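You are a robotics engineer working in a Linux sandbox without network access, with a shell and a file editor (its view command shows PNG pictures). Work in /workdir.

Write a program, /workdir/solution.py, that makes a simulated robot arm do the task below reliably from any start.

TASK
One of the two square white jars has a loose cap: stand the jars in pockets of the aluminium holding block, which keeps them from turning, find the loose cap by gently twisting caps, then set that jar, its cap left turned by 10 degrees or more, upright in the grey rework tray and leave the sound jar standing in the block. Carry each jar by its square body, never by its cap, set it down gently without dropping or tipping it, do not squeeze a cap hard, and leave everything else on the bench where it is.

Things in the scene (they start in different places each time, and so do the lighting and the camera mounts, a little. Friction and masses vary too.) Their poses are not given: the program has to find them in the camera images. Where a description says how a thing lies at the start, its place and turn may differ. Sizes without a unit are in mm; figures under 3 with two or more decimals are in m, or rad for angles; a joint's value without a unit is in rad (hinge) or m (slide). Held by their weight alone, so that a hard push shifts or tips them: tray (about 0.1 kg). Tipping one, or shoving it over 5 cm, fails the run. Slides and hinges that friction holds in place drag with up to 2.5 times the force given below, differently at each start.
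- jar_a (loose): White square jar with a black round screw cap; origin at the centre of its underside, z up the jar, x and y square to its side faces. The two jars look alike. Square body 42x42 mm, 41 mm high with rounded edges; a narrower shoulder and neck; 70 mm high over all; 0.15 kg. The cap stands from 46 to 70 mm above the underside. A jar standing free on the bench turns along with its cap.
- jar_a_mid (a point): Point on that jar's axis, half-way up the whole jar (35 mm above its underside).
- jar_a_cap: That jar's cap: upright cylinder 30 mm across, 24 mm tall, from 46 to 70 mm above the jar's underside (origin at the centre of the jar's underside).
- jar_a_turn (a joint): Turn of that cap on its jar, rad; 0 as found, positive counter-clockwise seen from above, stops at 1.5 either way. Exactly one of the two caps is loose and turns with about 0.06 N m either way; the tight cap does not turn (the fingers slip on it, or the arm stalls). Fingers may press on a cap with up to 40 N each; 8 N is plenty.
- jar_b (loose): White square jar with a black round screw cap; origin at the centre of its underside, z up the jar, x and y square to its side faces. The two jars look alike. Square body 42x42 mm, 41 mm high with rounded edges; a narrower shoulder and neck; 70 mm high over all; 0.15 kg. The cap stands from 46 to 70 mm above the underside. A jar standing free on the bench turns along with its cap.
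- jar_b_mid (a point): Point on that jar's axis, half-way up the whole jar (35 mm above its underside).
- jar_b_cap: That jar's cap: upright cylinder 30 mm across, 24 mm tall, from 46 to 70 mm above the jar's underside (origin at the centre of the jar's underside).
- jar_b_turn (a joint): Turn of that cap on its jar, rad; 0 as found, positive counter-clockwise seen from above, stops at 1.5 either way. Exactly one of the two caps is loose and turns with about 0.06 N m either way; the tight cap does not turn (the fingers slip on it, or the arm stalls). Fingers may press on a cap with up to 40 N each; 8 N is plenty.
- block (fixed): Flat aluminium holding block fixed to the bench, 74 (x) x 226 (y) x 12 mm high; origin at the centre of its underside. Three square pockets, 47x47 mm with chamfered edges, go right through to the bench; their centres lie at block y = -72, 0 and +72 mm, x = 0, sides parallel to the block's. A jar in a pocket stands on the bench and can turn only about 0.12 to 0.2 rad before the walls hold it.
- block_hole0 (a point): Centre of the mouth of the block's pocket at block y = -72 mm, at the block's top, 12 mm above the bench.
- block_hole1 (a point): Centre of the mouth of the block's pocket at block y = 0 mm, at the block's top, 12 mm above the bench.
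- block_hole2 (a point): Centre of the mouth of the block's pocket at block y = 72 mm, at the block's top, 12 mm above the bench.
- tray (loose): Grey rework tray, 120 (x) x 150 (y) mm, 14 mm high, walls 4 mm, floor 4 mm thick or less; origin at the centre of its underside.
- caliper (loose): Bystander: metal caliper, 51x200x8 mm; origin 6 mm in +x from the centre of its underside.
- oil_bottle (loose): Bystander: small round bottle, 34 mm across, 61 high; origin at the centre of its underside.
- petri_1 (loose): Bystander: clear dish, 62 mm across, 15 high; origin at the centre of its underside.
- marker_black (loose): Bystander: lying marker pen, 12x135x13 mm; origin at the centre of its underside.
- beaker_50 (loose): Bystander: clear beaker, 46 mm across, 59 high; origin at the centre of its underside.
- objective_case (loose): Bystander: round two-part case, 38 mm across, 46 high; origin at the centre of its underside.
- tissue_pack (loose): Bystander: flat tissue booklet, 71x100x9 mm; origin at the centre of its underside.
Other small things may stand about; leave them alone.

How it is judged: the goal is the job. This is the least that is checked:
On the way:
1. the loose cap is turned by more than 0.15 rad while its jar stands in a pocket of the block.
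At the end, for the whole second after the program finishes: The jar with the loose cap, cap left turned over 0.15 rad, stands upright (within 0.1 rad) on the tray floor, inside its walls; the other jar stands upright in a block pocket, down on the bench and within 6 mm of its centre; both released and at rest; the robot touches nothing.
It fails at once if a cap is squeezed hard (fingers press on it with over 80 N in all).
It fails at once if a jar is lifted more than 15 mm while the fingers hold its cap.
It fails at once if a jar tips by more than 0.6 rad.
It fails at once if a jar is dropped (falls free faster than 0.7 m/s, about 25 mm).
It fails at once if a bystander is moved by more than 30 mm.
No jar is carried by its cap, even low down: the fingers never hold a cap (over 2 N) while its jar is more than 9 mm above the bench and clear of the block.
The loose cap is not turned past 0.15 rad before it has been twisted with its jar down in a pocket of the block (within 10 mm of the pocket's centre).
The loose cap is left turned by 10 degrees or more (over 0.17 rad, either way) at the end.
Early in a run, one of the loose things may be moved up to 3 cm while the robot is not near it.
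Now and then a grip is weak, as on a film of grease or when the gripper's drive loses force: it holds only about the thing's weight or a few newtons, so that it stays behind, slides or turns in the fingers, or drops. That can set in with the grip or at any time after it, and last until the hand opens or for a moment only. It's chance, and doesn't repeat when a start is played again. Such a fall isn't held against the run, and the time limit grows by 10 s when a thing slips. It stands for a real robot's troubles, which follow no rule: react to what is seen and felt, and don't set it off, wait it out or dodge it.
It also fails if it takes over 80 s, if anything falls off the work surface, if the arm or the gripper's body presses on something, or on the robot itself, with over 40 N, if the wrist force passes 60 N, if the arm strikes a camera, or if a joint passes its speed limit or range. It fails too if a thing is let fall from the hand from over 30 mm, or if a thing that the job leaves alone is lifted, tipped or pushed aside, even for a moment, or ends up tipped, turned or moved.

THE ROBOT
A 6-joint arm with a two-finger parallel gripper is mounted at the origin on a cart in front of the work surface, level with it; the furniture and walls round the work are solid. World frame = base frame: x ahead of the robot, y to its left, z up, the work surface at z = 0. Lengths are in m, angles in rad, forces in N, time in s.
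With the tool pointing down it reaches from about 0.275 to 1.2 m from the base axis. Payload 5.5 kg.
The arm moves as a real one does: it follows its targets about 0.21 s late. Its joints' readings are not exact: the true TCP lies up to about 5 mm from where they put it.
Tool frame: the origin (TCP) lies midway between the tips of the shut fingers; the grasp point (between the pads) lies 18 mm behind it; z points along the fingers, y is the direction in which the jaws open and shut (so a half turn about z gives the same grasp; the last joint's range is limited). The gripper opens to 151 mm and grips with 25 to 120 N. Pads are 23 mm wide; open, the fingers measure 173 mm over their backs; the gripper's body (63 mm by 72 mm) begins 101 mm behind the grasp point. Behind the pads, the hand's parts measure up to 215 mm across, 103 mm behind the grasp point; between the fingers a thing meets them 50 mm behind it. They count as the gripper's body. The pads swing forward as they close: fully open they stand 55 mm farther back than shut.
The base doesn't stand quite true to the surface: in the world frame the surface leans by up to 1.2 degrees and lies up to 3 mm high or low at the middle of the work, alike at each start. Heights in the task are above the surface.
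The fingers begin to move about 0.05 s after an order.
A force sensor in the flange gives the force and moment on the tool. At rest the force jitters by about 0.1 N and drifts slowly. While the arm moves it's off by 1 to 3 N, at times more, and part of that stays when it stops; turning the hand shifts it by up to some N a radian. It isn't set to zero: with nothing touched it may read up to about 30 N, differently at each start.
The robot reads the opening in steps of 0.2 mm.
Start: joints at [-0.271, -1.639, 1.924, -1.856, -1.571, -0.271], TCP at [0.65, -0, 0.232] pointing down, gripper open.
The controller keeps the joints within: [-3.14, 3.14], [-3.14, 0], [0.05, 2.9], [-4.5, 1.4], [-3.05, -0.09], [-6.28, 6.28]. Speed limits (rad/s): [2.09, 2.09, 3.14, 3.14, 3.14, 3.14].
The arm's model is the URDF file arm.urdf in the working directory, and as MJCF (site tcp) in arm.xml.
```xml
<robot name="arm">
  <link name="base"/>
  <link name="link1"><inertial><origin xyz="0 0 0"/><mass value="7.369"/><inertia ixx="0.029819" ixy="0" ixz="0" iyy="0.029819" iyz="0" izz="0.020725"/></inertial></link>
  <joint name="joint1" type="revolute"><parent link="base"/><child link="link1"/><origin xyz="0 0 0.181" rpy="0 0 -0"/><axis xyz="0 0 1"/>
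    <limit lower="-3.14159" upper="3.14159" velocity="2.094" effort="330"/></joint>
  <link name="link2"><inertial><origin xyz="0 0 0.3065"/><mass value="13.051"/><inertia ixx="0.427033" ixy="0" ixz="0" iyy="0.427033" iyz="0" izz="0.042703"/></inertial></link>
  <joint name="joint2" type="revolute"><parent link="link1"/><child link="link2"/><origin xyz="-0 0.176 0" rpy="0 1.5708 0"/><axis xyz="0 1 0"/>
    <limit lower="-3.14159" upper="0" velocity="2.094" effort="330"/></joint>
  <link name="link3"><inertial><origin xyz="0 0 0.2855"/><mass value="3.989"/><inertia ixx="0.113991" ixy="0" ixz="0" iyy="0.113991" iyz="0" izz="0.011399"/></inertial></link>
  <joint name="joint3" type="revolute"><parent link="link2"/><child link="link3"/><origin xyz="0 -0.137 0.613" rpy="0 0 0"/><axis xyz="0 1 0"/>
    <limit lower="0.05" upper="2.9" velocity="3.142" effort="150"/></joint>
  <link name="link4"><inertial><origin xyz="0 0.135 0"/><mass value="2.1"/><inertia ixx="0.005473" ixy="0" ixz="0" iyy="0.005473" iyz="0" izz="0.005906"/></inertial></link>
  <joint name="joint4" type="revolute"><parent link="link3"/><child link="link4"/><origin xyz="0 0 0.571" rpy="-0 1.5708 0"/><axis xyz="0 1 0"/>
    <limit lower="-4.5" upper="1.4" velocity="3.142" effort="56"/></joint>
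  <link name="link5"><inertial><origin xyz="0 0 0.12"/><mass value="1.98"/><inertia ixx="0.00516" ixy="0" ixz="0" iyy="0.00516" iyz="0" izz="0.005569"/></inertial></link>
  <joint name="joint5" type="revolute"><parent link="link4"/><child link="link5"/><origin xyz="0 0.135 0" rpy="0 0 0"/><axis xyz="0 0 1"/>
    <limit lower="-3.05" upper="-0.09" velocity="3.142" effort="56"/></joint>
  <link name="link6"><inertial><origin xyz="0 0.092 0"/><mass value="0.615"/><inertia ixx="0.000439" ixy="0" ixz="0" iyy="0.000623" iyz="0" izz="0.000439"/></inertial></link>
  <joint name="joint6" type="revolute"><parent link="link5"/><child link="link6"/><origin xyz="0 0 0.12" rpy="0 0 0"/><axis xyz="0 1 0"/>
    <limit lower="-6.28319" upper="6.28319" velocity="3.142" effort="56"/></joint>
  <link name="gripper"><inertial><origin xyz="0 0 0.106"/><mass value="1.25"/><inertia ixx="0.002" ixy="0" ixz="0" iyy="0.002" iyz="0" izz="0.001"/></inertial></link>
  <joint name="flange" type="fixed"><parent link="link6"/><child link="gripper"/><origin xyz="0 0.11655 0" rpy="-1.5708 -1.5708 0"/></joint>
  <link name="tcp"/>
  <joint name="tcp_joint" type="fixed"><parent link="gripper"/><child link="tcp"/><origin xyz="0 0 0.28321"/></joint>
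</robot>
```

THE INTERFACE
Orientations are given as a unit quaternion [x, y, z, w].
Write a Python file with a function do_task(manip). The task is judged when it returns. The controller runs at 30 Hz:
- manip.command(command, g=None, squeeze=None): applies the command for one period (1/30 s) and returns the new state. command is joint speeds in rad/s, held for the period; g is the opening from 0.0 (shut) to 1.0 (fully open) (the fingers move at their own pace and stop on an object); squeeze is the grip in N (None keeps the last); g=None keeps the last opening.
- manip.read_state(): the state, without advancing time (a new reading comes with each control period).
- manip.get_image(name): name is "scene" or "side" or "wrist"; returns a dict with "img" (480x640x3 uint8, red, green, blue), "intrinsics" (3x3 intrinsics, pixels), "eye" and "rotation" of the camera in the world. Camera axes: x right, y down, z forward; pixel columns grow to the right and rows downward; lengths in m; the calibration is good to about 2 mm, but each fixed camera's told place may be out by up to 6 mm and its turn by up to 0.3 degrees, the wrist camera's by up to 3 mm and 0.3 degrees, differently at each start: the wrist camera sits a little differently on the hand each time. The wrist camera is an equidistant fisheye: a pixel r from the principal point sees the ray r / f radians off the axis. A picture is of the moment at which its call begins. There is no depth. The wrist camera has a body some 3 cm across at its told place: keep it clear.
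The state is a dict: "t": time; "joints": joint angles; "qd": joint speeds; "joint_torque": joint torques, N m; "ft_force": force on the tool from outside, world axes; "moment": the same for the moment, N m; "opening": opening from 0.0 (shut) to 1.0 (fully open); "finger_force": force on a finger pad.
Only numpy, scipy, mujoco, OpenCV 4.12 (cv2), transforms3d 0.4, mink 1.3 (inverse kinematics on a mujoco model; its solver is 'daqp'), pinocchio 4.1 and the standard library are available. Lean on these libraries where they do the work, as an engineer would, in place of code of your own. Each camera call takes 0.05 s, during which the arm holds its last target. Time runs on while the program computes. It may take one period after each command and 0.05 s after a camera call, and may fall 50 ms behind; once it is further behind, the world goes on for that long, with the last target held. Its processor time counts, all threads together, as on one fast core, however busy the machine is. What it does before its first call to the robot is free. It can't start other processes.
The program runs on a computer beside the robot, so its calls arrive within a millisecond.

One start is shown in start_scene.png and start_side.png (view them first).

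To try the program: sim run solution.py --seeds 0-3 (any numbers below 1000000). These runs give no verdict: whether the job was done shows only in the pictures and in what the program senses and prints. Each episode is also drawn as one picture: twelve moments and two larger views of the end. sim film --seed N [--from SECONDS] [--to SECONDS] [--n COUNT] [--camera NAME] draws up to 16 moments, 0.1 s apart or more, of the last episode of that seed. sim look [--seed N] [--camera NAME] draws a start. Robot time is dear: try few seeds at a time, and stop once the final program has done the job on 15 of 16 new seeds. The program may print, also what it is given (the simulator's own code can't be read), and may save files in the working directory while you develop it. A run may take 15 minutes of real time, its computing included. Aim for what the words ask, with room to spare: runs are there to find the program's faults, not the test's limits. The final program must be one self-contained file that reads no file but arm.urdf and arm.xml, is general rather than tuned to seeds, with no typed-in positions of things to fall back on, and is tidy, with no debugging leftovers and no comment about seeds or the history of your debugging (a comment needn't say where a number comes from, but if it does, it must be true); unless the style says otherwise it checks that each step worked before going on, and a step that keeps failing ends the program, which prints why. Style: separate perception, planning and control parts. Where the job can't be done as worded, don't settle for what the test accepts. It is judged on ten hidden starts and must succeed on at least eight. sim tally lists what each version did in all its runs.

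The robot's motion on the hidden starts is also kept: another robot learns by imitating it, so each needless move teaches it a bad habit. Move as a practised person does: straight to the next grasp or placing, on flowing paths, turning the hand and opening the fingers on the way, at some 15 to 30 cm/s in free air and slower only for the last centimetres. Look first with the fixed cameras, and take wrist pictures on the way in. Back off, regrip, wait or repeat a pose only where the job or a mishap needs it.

View /workdir/start_scene.png

View /workdir/start_side.png

```bash
cd /workdir; ls -la; cat arm.xml; sim --help; nproc; python -V
```

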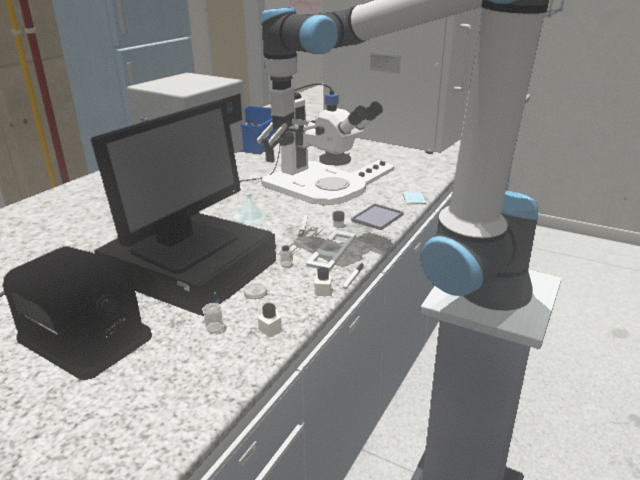

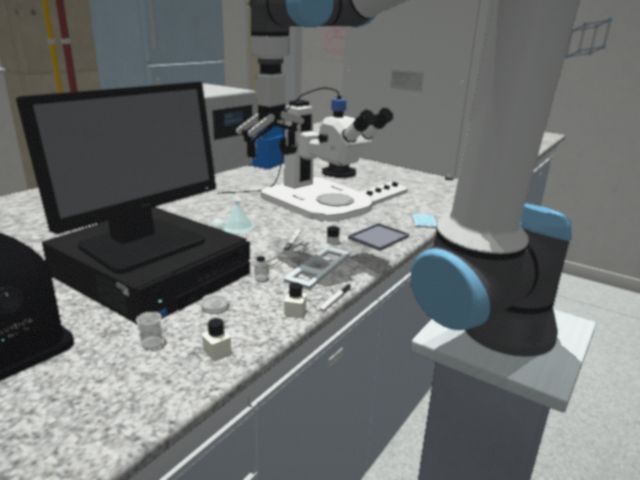

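```text
total 908
drwxr-xr-x  3 agent agent   4096 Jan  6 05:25 .
drwxr-xr-x 23 root  root    4096 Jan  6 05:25 ..
-rw-r--r--  1 agent agent   2863 Jan  1  1970 arm.urdf
-rw-r--r--  1 agent agent   1917 Jan  1  1970 arm.xml
drwxr-xr-x  2 agent agent   4096 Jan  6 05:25 pics
-rw-r--r--  1 agent agent 500497 Jan  1  1970 start_scene.png
-rw-r--r--  1 agent agent 405086 Jan  1  1970 start_side.png
<mujoco model="arm">
  <compiler angle="radian" eulerseq="XYZ"/>
  <worldbody>
    <body name="link1" pos="0 0 0.181" euler="0 0 -0">
      <joint name="joint1" axis="0 0 1" range="-3.14159 3.14159" armature="7.42"/>
      <inertial pos="0 0 0" mass="7.369" fullinertia="0.029819 0.029819 0.020725 0 0 0"/>
      <body name="link2" pos="-0 0.176 0" euler="0 1.5708 0">
        <joint name="joint2" axis="0 1 0" range="-3.14159 0" armature="7.43"/>
        <inertial pos="0 0 0.3065" mass="13.051" fullinertia="0.427033 0.427033 0.042703 0 0 0"/>
        <body name="link3" pos="0 -0.137 0.613" euler="0 0 0">
          <joint name="joint3" axis="0 1 0" range="0.05 2.9" armature="2.79"/>
          <inertial pos="0 0 0.2855" mass="3.989" fullinertia="0.113991 0.113991 0.011399 0 0 0"/>
          <body name="link4" pos="0 0 0.571" euler="-0 1.5708 0">
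            <joint name="joint4" axis="0 1 0" range="-4.5 1.4" armature="0.85"/>
            <inertial pos="0 0.135 0" mass="2.1" fullinertia="0.005473 0.005473 0.005906 0 0 0"/>
            <body name="link5" pos="0 0.135 0" euler="0 0 0">
              <joint name="joint5" axis="0 0 1" range="-3.05 -0.09" armature="0.842"/>
              <inertial pos="0 0 0.12" mass="1.98" fullinertia="0.00516 0.00516 0.005569 0 0 0"/>
              <body name="link6" pos="0 0 0.12" euler="0 0 0">
                <joint name="joint6" axis="0 1 0" range="-6.28319 6.28319" armature="0.833"/>
                <inertial pos="0 0.092 0" mass="0.615" fullinertia="0.000439 0.000623 0.000439 0 0 0"/>
                <body name="gripper" pos="0 0.11655 0" euler="-1.5708 -1.5708 0">
                  <inertial pos="0 0 0.106" mass="1.25" diaginertia="0.002 0.002 0.001"/>
                  <site name="tcp" pos="0 0 0.28321"/>
                </body>
              </body>
            </body>
          </body>
        </body>
      </body>
    </body>
  </worldbody>
</mujoco>usage: sim [-h] {run,look,film,tally} ...

positional arguments:
  {run,look,film,tally}

options:
  -h, --help            show this help message and exit
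4
Python 3.13.15
```

```bash
cd /workdir; for c in run look film tally; do sim $c --help; done; sim look --seed 0 --camera wrist; sim look --seed 1; ls pics
```

```text
usage: sim run [-h] [--seeds SEEDS] [--film] program

positional arguments:
  program

options:
  -h, --help     show this help message and exit
  --seeds SEEDS
  --film
usage: sim look [-h] [--seed SEED] [--camera CAMERA]

options:
  -h, --help       show this help message and exit
  --seed SEED
  --camera CAMERA
usage: sim film [-h] [--seed SEED] [--from START] [--to STOP] [--n N]
                [--camera CAMERA]

options:
  -h, --help       show this help message and exit
  --seed SEED
  --from START
  --to STOP
  --n N
  --camera CAMERA
usage: sim tally [-h] [program]

positional arguments:
  program

options:
  -h, --help  show this help message and exit
picture: /workdir/pics/look_1.png
picture: /workdir/pics/look_2.png
look_1.png
look_2.png
```

View /workdir/pics/look_1.png

View /workdir/pics/look_2.png

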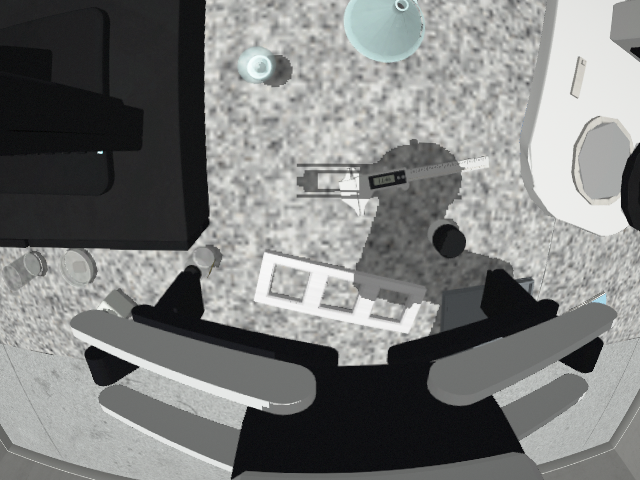

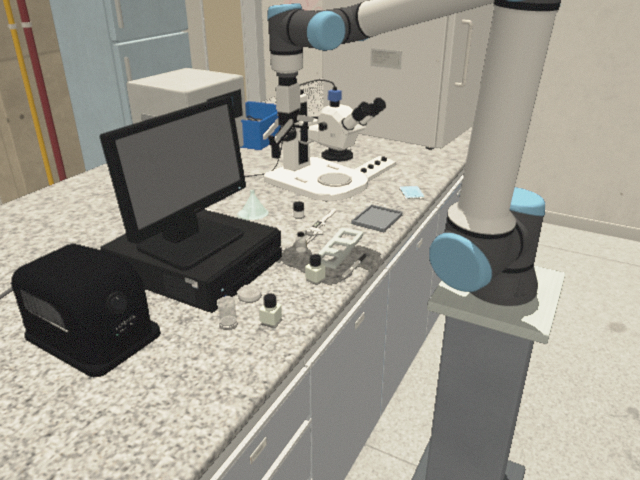

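```bash
cd /workdir; mkdir -p data dev; cat > dev/grab.py <<'E'
import pickle, time, os, numpy as np
def do_task(manip):
    s=manip.read_state()
    d={n:manip.get_image(n) for n in ("scene","side","wrist")}
    d['state']=s
    k=len([f for f in os.listdir('data') if f.startswith('start')])
    import hashlib
    name='data/start_%d_%s.pkl'%(time.time()*1000,hashlib.md5(d['scene']['eye'].tobytes()).hexdigest()[:4])
    pickle.dump(d,open(name,'wb'))
    np.set_printoptions(precision=4,suppress=True)
    print(name)
    print(s)
    for n in ("scene","side","wrist"): print(n,{k:v for k,v in d[n].items() if k!='img'})
E
time sim run dev/grab.py --seeds 0-1; ls data
```

```text
seed 0: ran (1.45 s)
  peaks (forces smoothed over 0.04 s; joint_speed as a share of its limit): {'wrist_N': 0.04, 'joint_speed': 0.0}
  printed:
    data/start_1799213207501_b03f.pkl
    {'t': 0.0, 'joints': array([-0.271 , -1.6387,  1.9242, -1.8563, -1.5708, -0.271 ]), 'qd': array([ 0.0005, -0.0002, -0.0002, -0.0006,  0.0001, -0.0002]), 'joint_torque': array([ -0.6588, -40.2968, -47.1097,  -4.5429,  -0.0528,   0.0121]), 'ft_force': array([ 2.6419,  4.2798, -7.1178]), 'moment': array([ 0.0791, -0.073 , -0.0139]), 'finger_force': 0.0, 'opening': 1.0001923076923076}
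    scene {'intrinsics': array([[545.3296,   0.    , 322.7801],
           [  0.    , 545.3296, 228.8455],
           [  0.    ,   0.    ,   1.    ]]), 'eye': array([-0.1831,  1.2853,  0.8256]), 'rotation': array([-0.1869,  0.8365, -0.4981,  0.1311])}
    side {'intrinsics': array([[500.0274,   0.    , 314.0873],
           [  0.    , 500.0274, 238.1144],
           [  0.    ,   0.    ,   1.    ]]), 'eye': array([-0.1891,  0.9785,  0.5985]), 'rotation': array([-0.2405,  0.8048, -0.5151,  0.1706])}
    wrist {'intrinsics': array([[371.6483,   0.    , 317.3787],
           [  0.    , 371.6483, 234.2267],
           [  0.    ,   0.    ,   1.    ]]), 'eye': array([0.7374, 0.0139, 0.4551]), 'rotation': array([-0.6973,  0.6981,  0.1153, -0.1145])}
seed 1: ran (1.45 s)
  peaks (forces smoothed over 0.04 s; joint_speed as a share of its limit): {'wrist_N': 0.04, 'joint_speed': 0.0}
  printed:
    data/start_1799213207287_874d.pkl
    {'t': 0.0, 'joints': array([-0.271 , -1.6387,  1.9242, -1.8563, -1.5708, -0.271 ]), 'qd': array([-0.0001,  0.0002, -0.0001, -0.0003,  0.0019,  0.0006]), 'joint_torque': array([ -0.6523, -40.3364, -47.0947,  -4.5384,  -0.0194,   0.0281]), 'ft_force': array([ 0.4169, -4.6489, -1.8508]), 'moment': array([-0.0097,  0.0312, -0.0701]), 'finger_force': 0.0, 'opening': 1.0001923076923076}
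    scene {'intrinsics': array([[545.3296,   0.    , 322.7801],
           [  0.    , 545.3296, 228.8455],
           [  0.    ,   0.    ,   1.    ]]), 'eye': array([-0.1669,  1.3036,  0.8286]), 'rotation': array([-0.2053,  0.8329, -0.4968,  0.1317])}
    side {'intrinsics': array([[500.0274,   0.    , 314.0873],
           [  0.    , 500.0274, 238.1144],
           [  0.    ,   0.    ,   1.    ]]), 'eye': array([-0.1716,  0.9832,  0.6218]), 'rotation': array([-0.2375,  0.8119, -0.5085,  0.1605])}
    wrist {'intrinsics': array([[371.6483,   0.    , 317.3787],
           [  0.    , 371.6483, 234.2267],
           [  0.    ,   0.    ,   1.    ]]), 'eye': array([0.7374, 0.0139, 0.4551]), 'rotation': array([-0.6973,  0.6981,  0.1153, -0.1145])}
2 run
start_1799213207287_874d.pkl
start_1799213207501_b03f.pkl

real	0m3.104s
user	0m0.013s
sys	0m0.012s
```

```bash
cd /workdir; rm data/*; sim run dev/grab.py --seeds 0-23 > dev/grab.log; python - <<'E'
import re,os
t=open('dev/grab.log').read()
for s,n in re.findall(r'seed (\d+): ran.*?(data/start_\S+pkl)',t,re.S): os.rename(n,'data/s%02d.pkl'%int(s))
import pickle,cv2,numpy as np
for nm,crop in (('scene',(slice(160,380),slice(160,460))),('side',(slice(180,400),slice(120,460)))):
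  ims=[cv2.resize(pickle.load(open('data/s%02d.pkl'%s,'rb'))[nm]['img'][crop],None,fx=1.6,fy=1.6,interpolation=cv2.INTER_CUBIC) for s in range(12)]
  cv2.imwrite('pics/m_%s.png'%nm,np.vstack([np.hstack(ims[i:i+3]) for i in range(0,12,3)])[...,::-1])
ims=[pickle.load(open('data/s%02d.pkl'%s,'rb'))['wrist']['img'][:400] for s in range(12)]
cv2.imwrite('pics/m_wrist.png',np.vstack([np.hstack(ims[i:i+3]) for i in range(0,12,3)])[...,::-1])
E
ls data
```

View /workdir/pics/m_scene.png

View /workdir/pics/m_side.png

View /workdir/pics/m_wrist.png

```text
s00.pkl
s01.pkl
s02.pkl
s03.pkl
s04.pkl
s05.pkl
s06.pkl
s07.pkl
s08.pkl
s09.pkl
s10.pkl
s11.pkl
s12.pkl
s13.pkl
s14.pkl
s15.pkl
s16.pkl
s17.pkl
s18.pkl
s19.pkl
s20.pkl
s21.pkl
s22.pkl
s23.pkl
```

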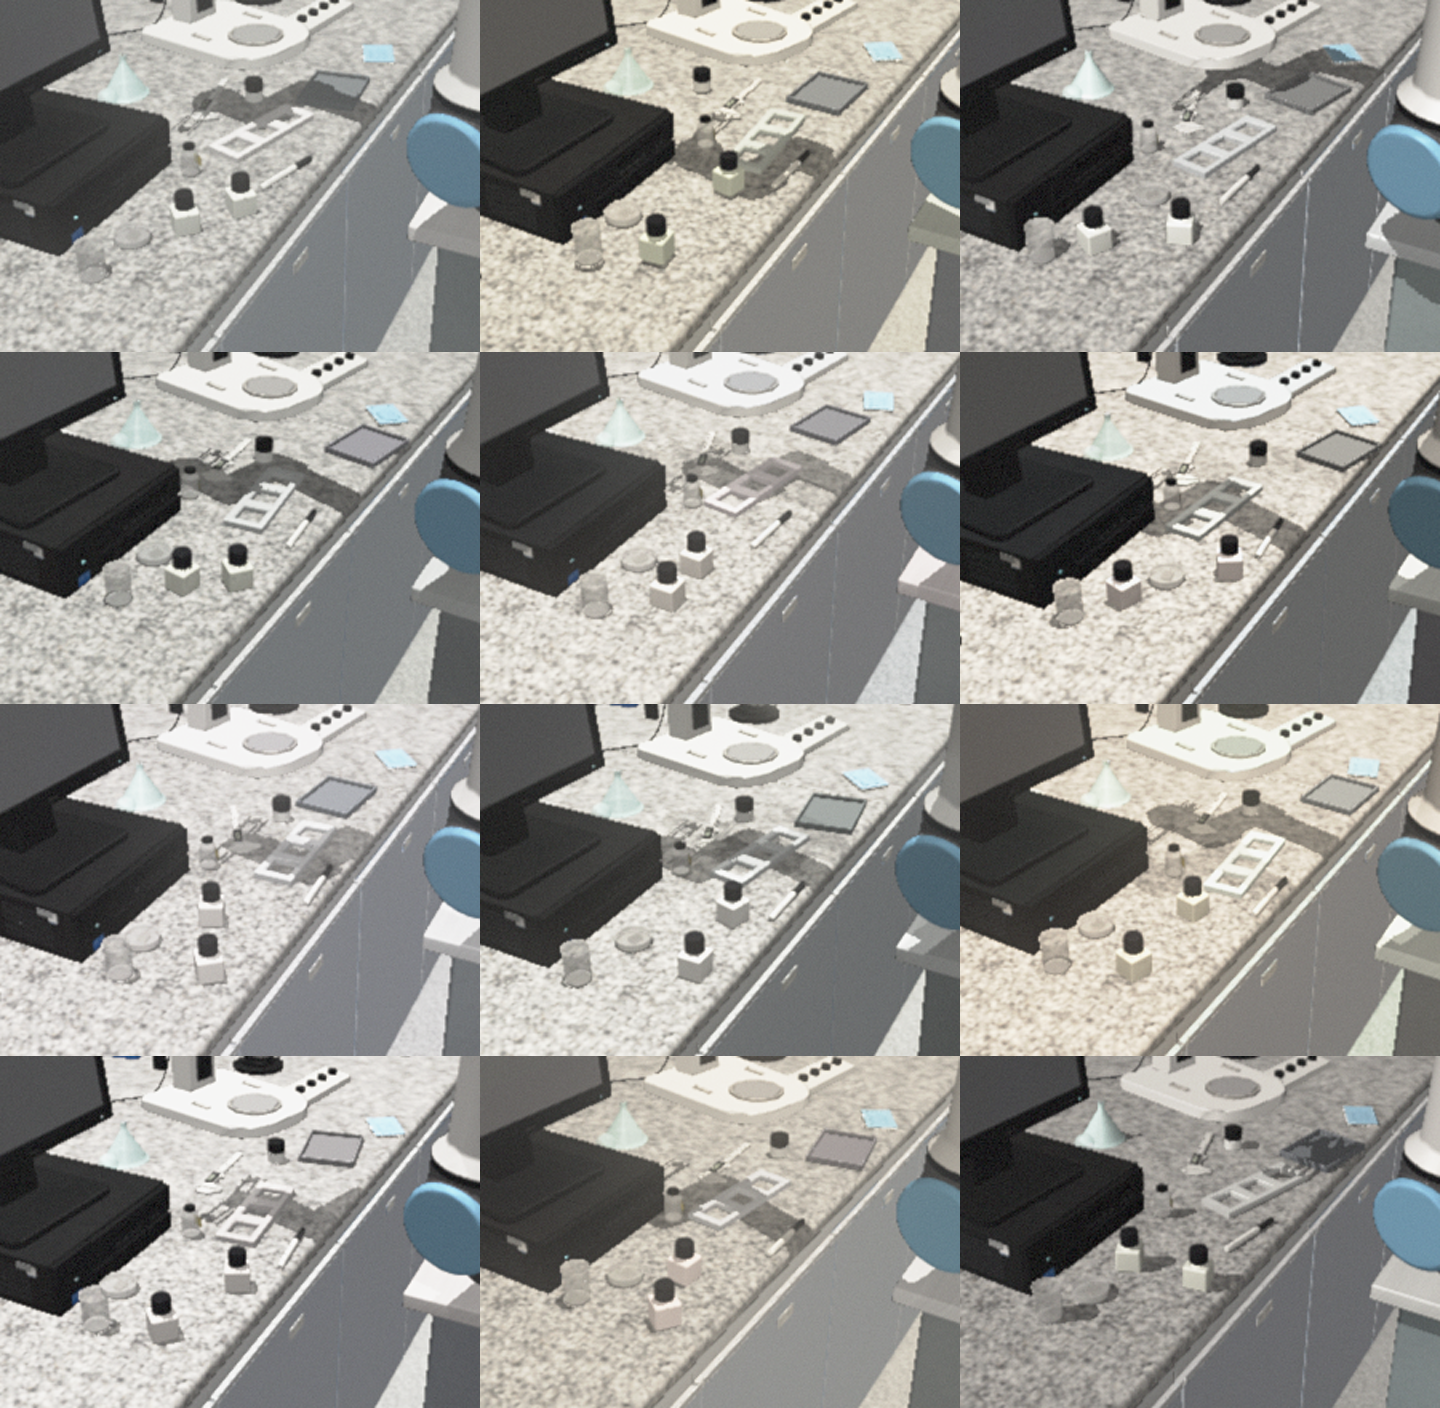

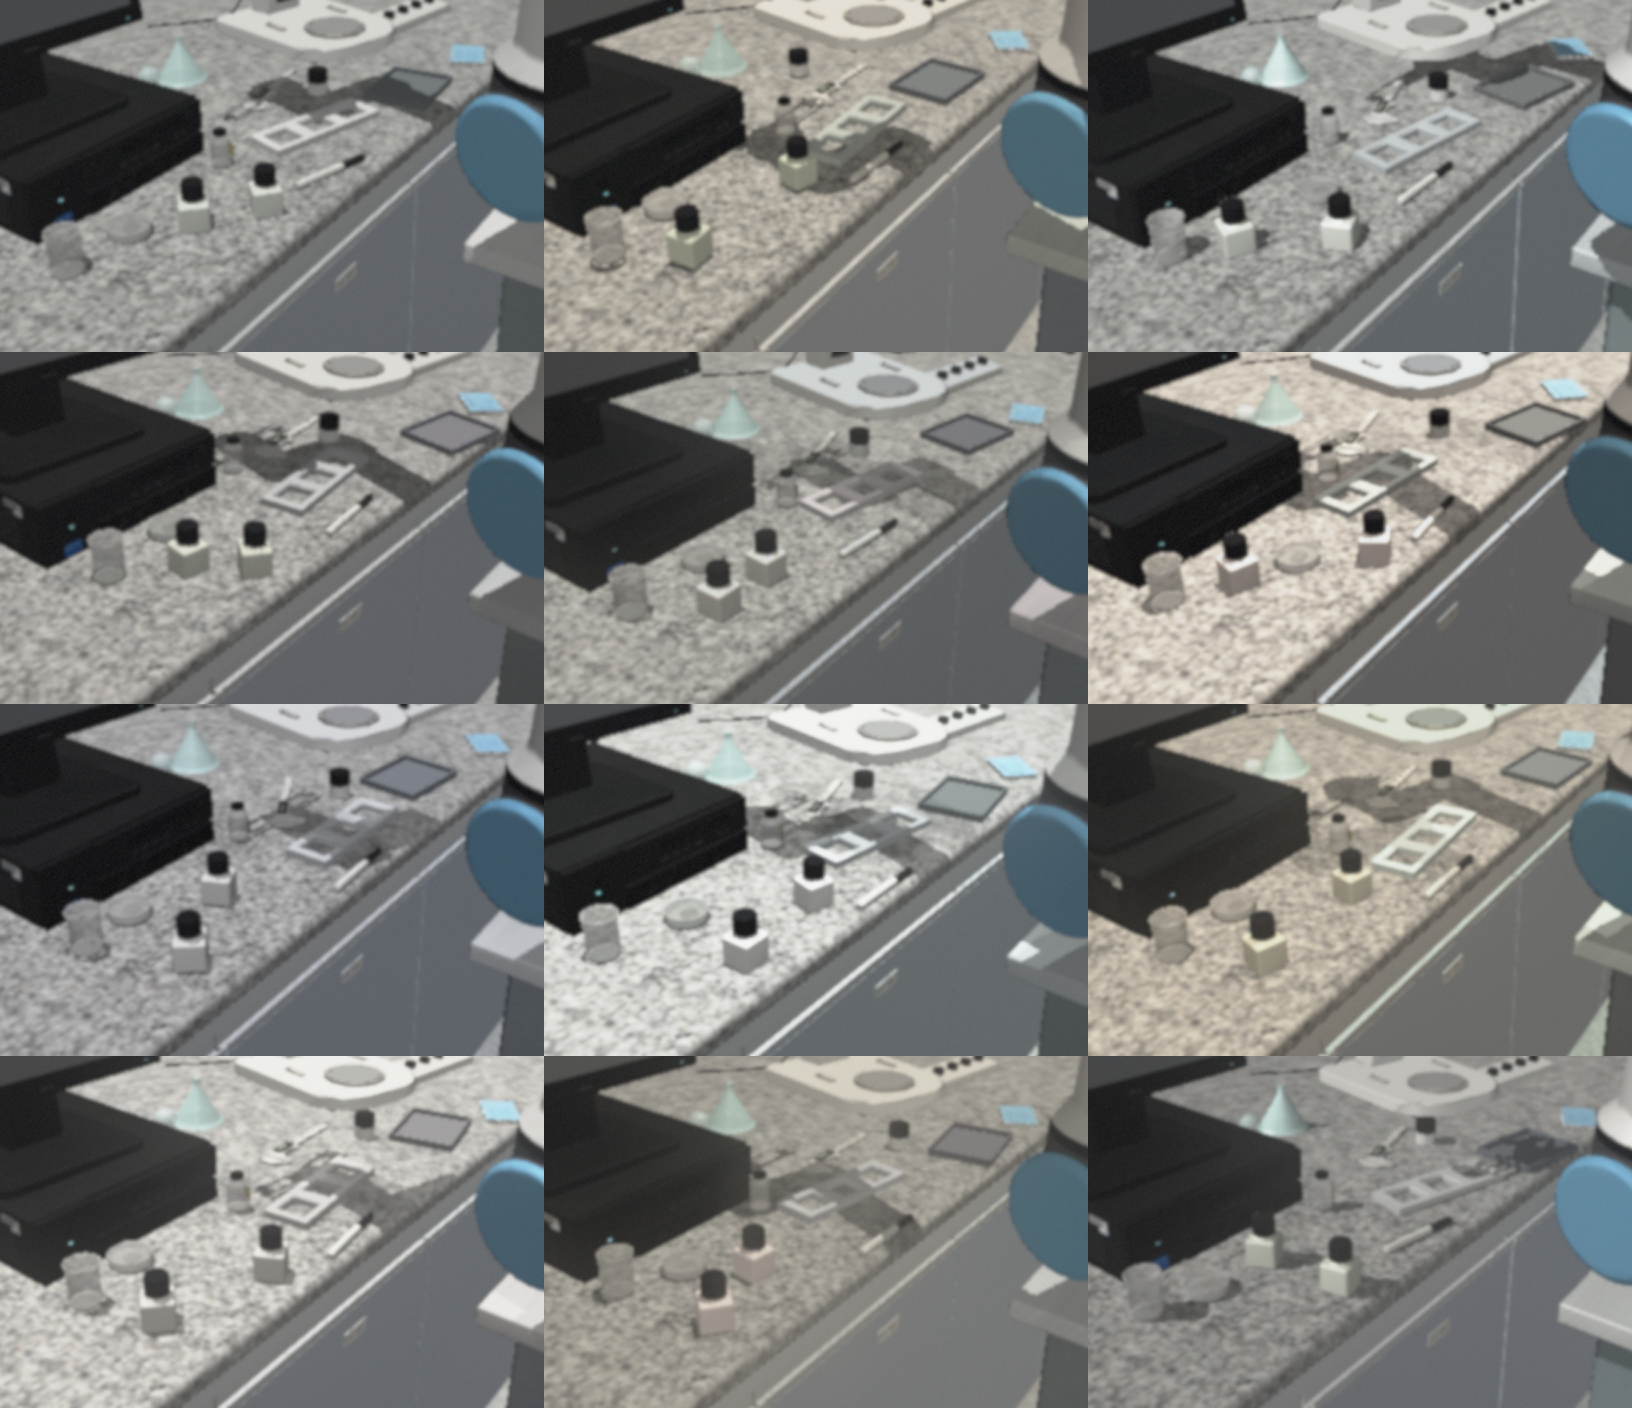

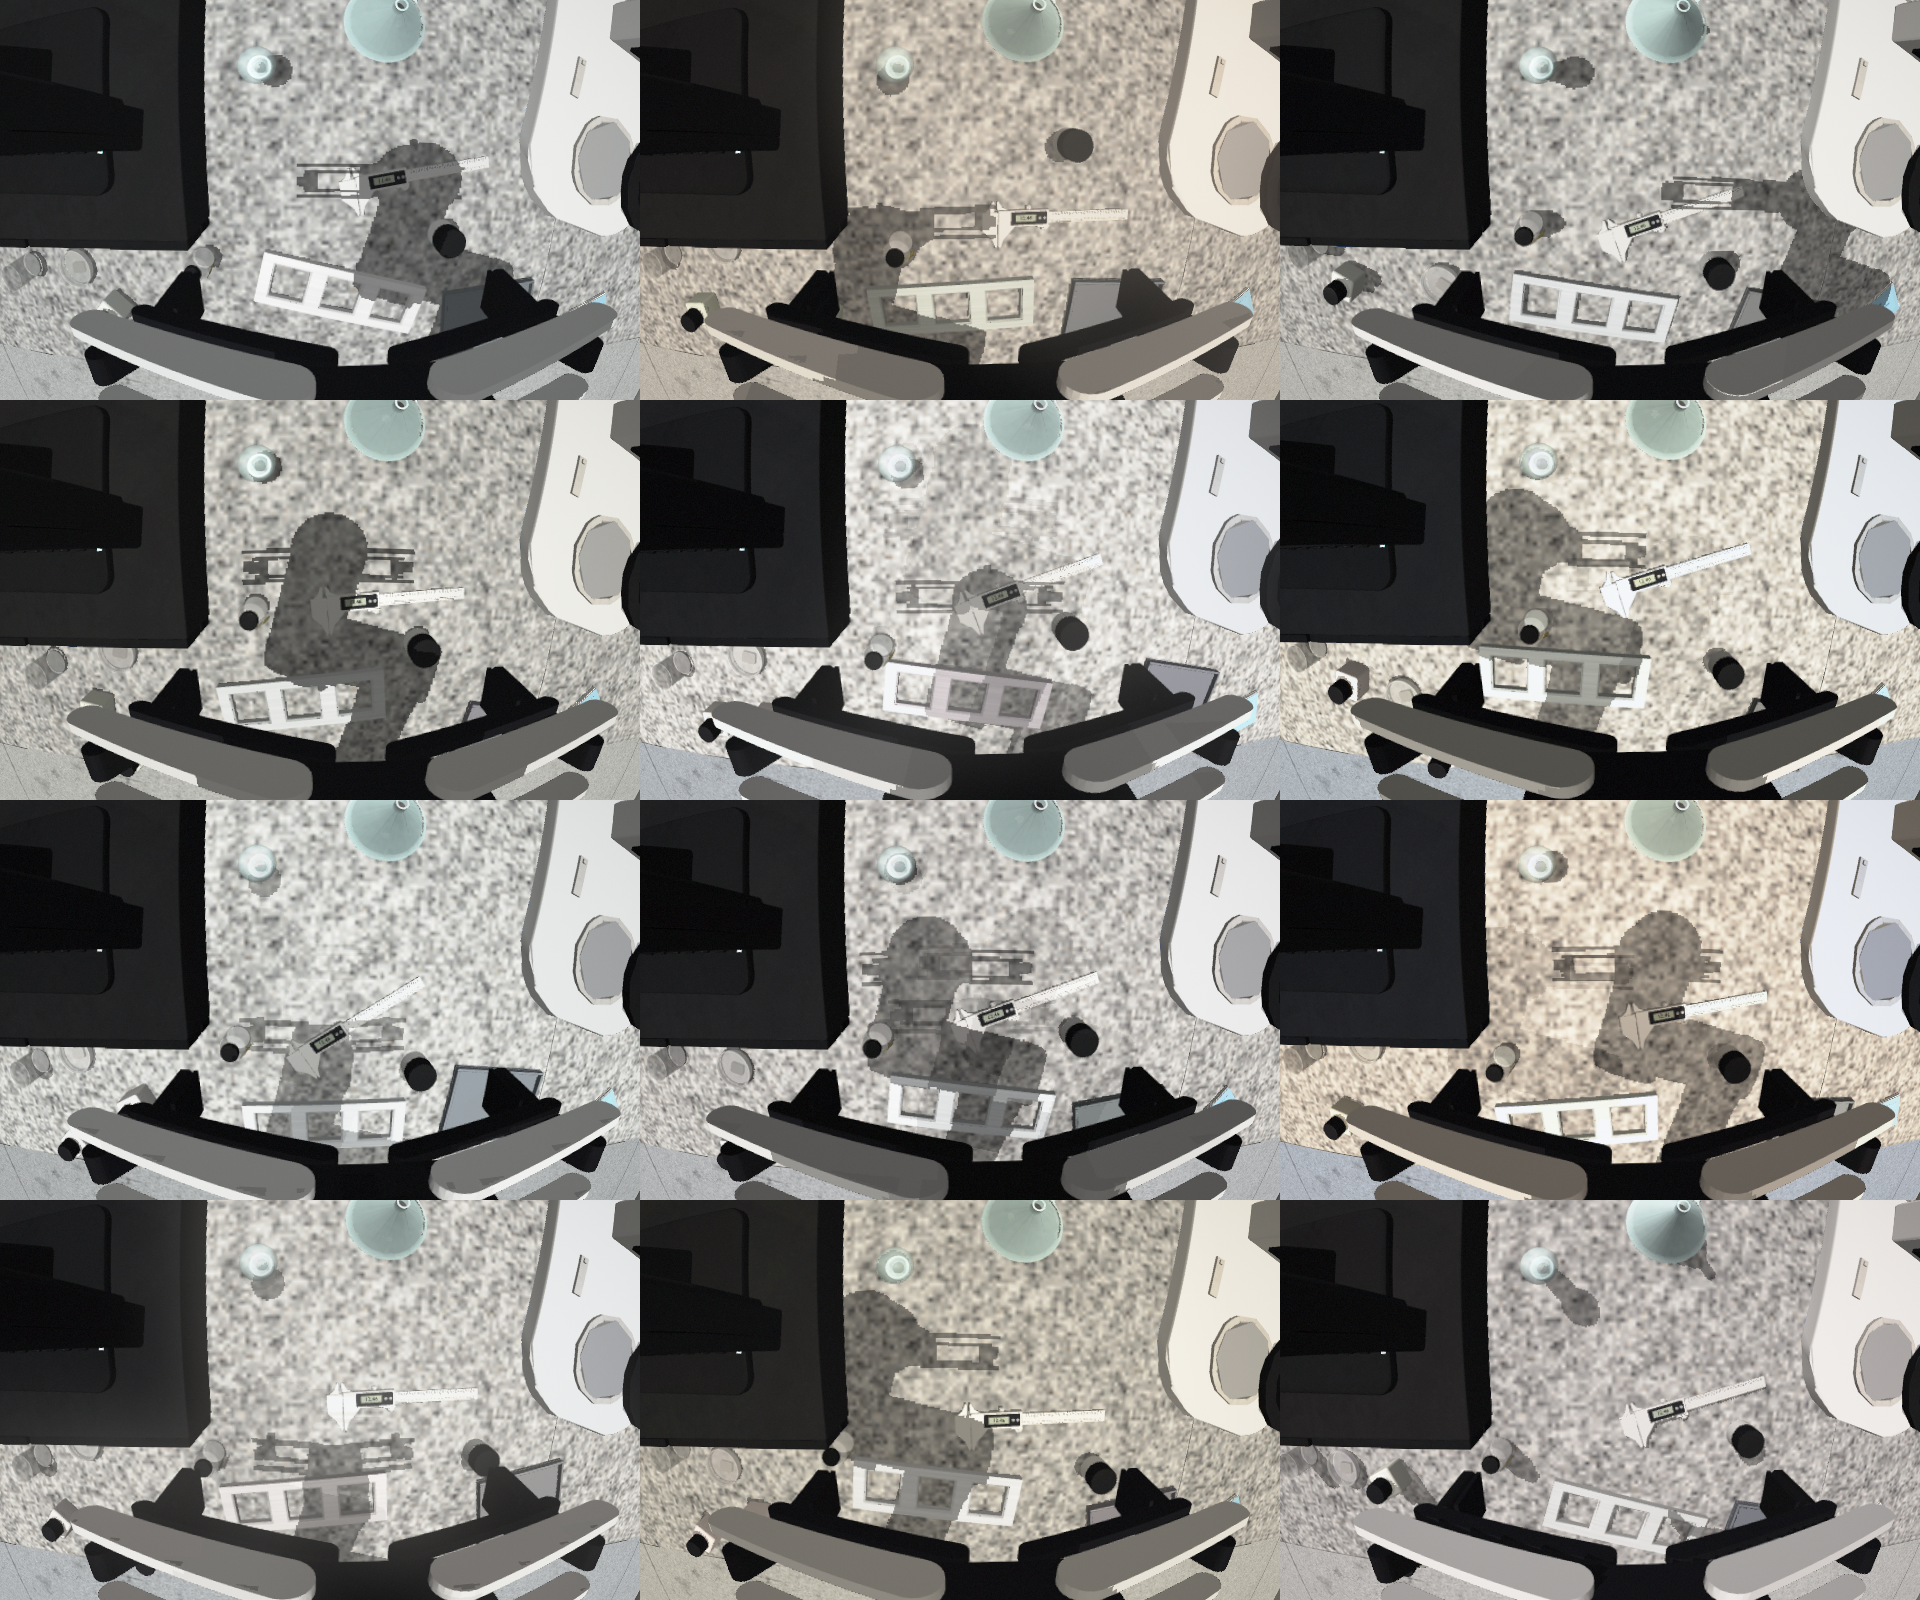

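```bash
cd /workdir; cat > dev/u.py <<'E'
import pickle,cv2,numpy as np
from scipy.spatial.transform import Rotation as Rot
def proj(c,P,fish):
    R=Rot.from_quat(c['rotation']).as_matrix(); K=c['intrinsics']
    p=(P-c['eye'])@R
    if fish:
        r=np.hypot(p[...,0],p[...,1])+1e-12; s=np.arctan2(r,p[...,2])/r
    else: s=1/p[...,2]
    return np.stack([K[0,0]*p[...,0]*s+K[0,2],K[1,1]*p[...,1]*s+K[1,2]],-1)
def ortho(c,fish,z=0,x=(0.3,0.85),y=(-0.45,0.6),res=0.0015):
    X,Y=np.meshgrid(np.arange(x[1],x[0],-res),np.arange(y[1],y[0],-res),indexing='ij')
    uv=proj(c,np.stack([X,Y,X*0+z],-1),fish).astype('f4')
    return cv2.remap(c['img'],uv[...,0],uv[...,1],cv2.INTER_CUBIC)
def load(s): return pickle.load(open('/workdir/data/s%02d.pkl'%s,'rb'))
E
cd dev; python - <<'E'
from u import *
rows=[]
for s in (0,1,2,11):
    d=load(s); r=[]
    for n in ('scene','side','wrist'):
        o=ortho(d[n],n=='wrist',0.012,res=0.0016).copy()
        for x in np.arange(.4,.85,.1): cv2.putText(o,'%.1f'%x,(0,int((.85-x)/.0016)),0,.4,(255,0,0))
        for y in np.arange(-.4,.6,.1): cv2.putText(o,'|%.1f'%y,(int((.6-y)/.0016),10),0,.4,(255,0,0))
        r.append(o)
    rows.append(np.hstack(r))
cv2.imwrite('../pics/o.png',np.vstack(rows)[...,::-1])
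E
```

View /workdir/pics/o.png

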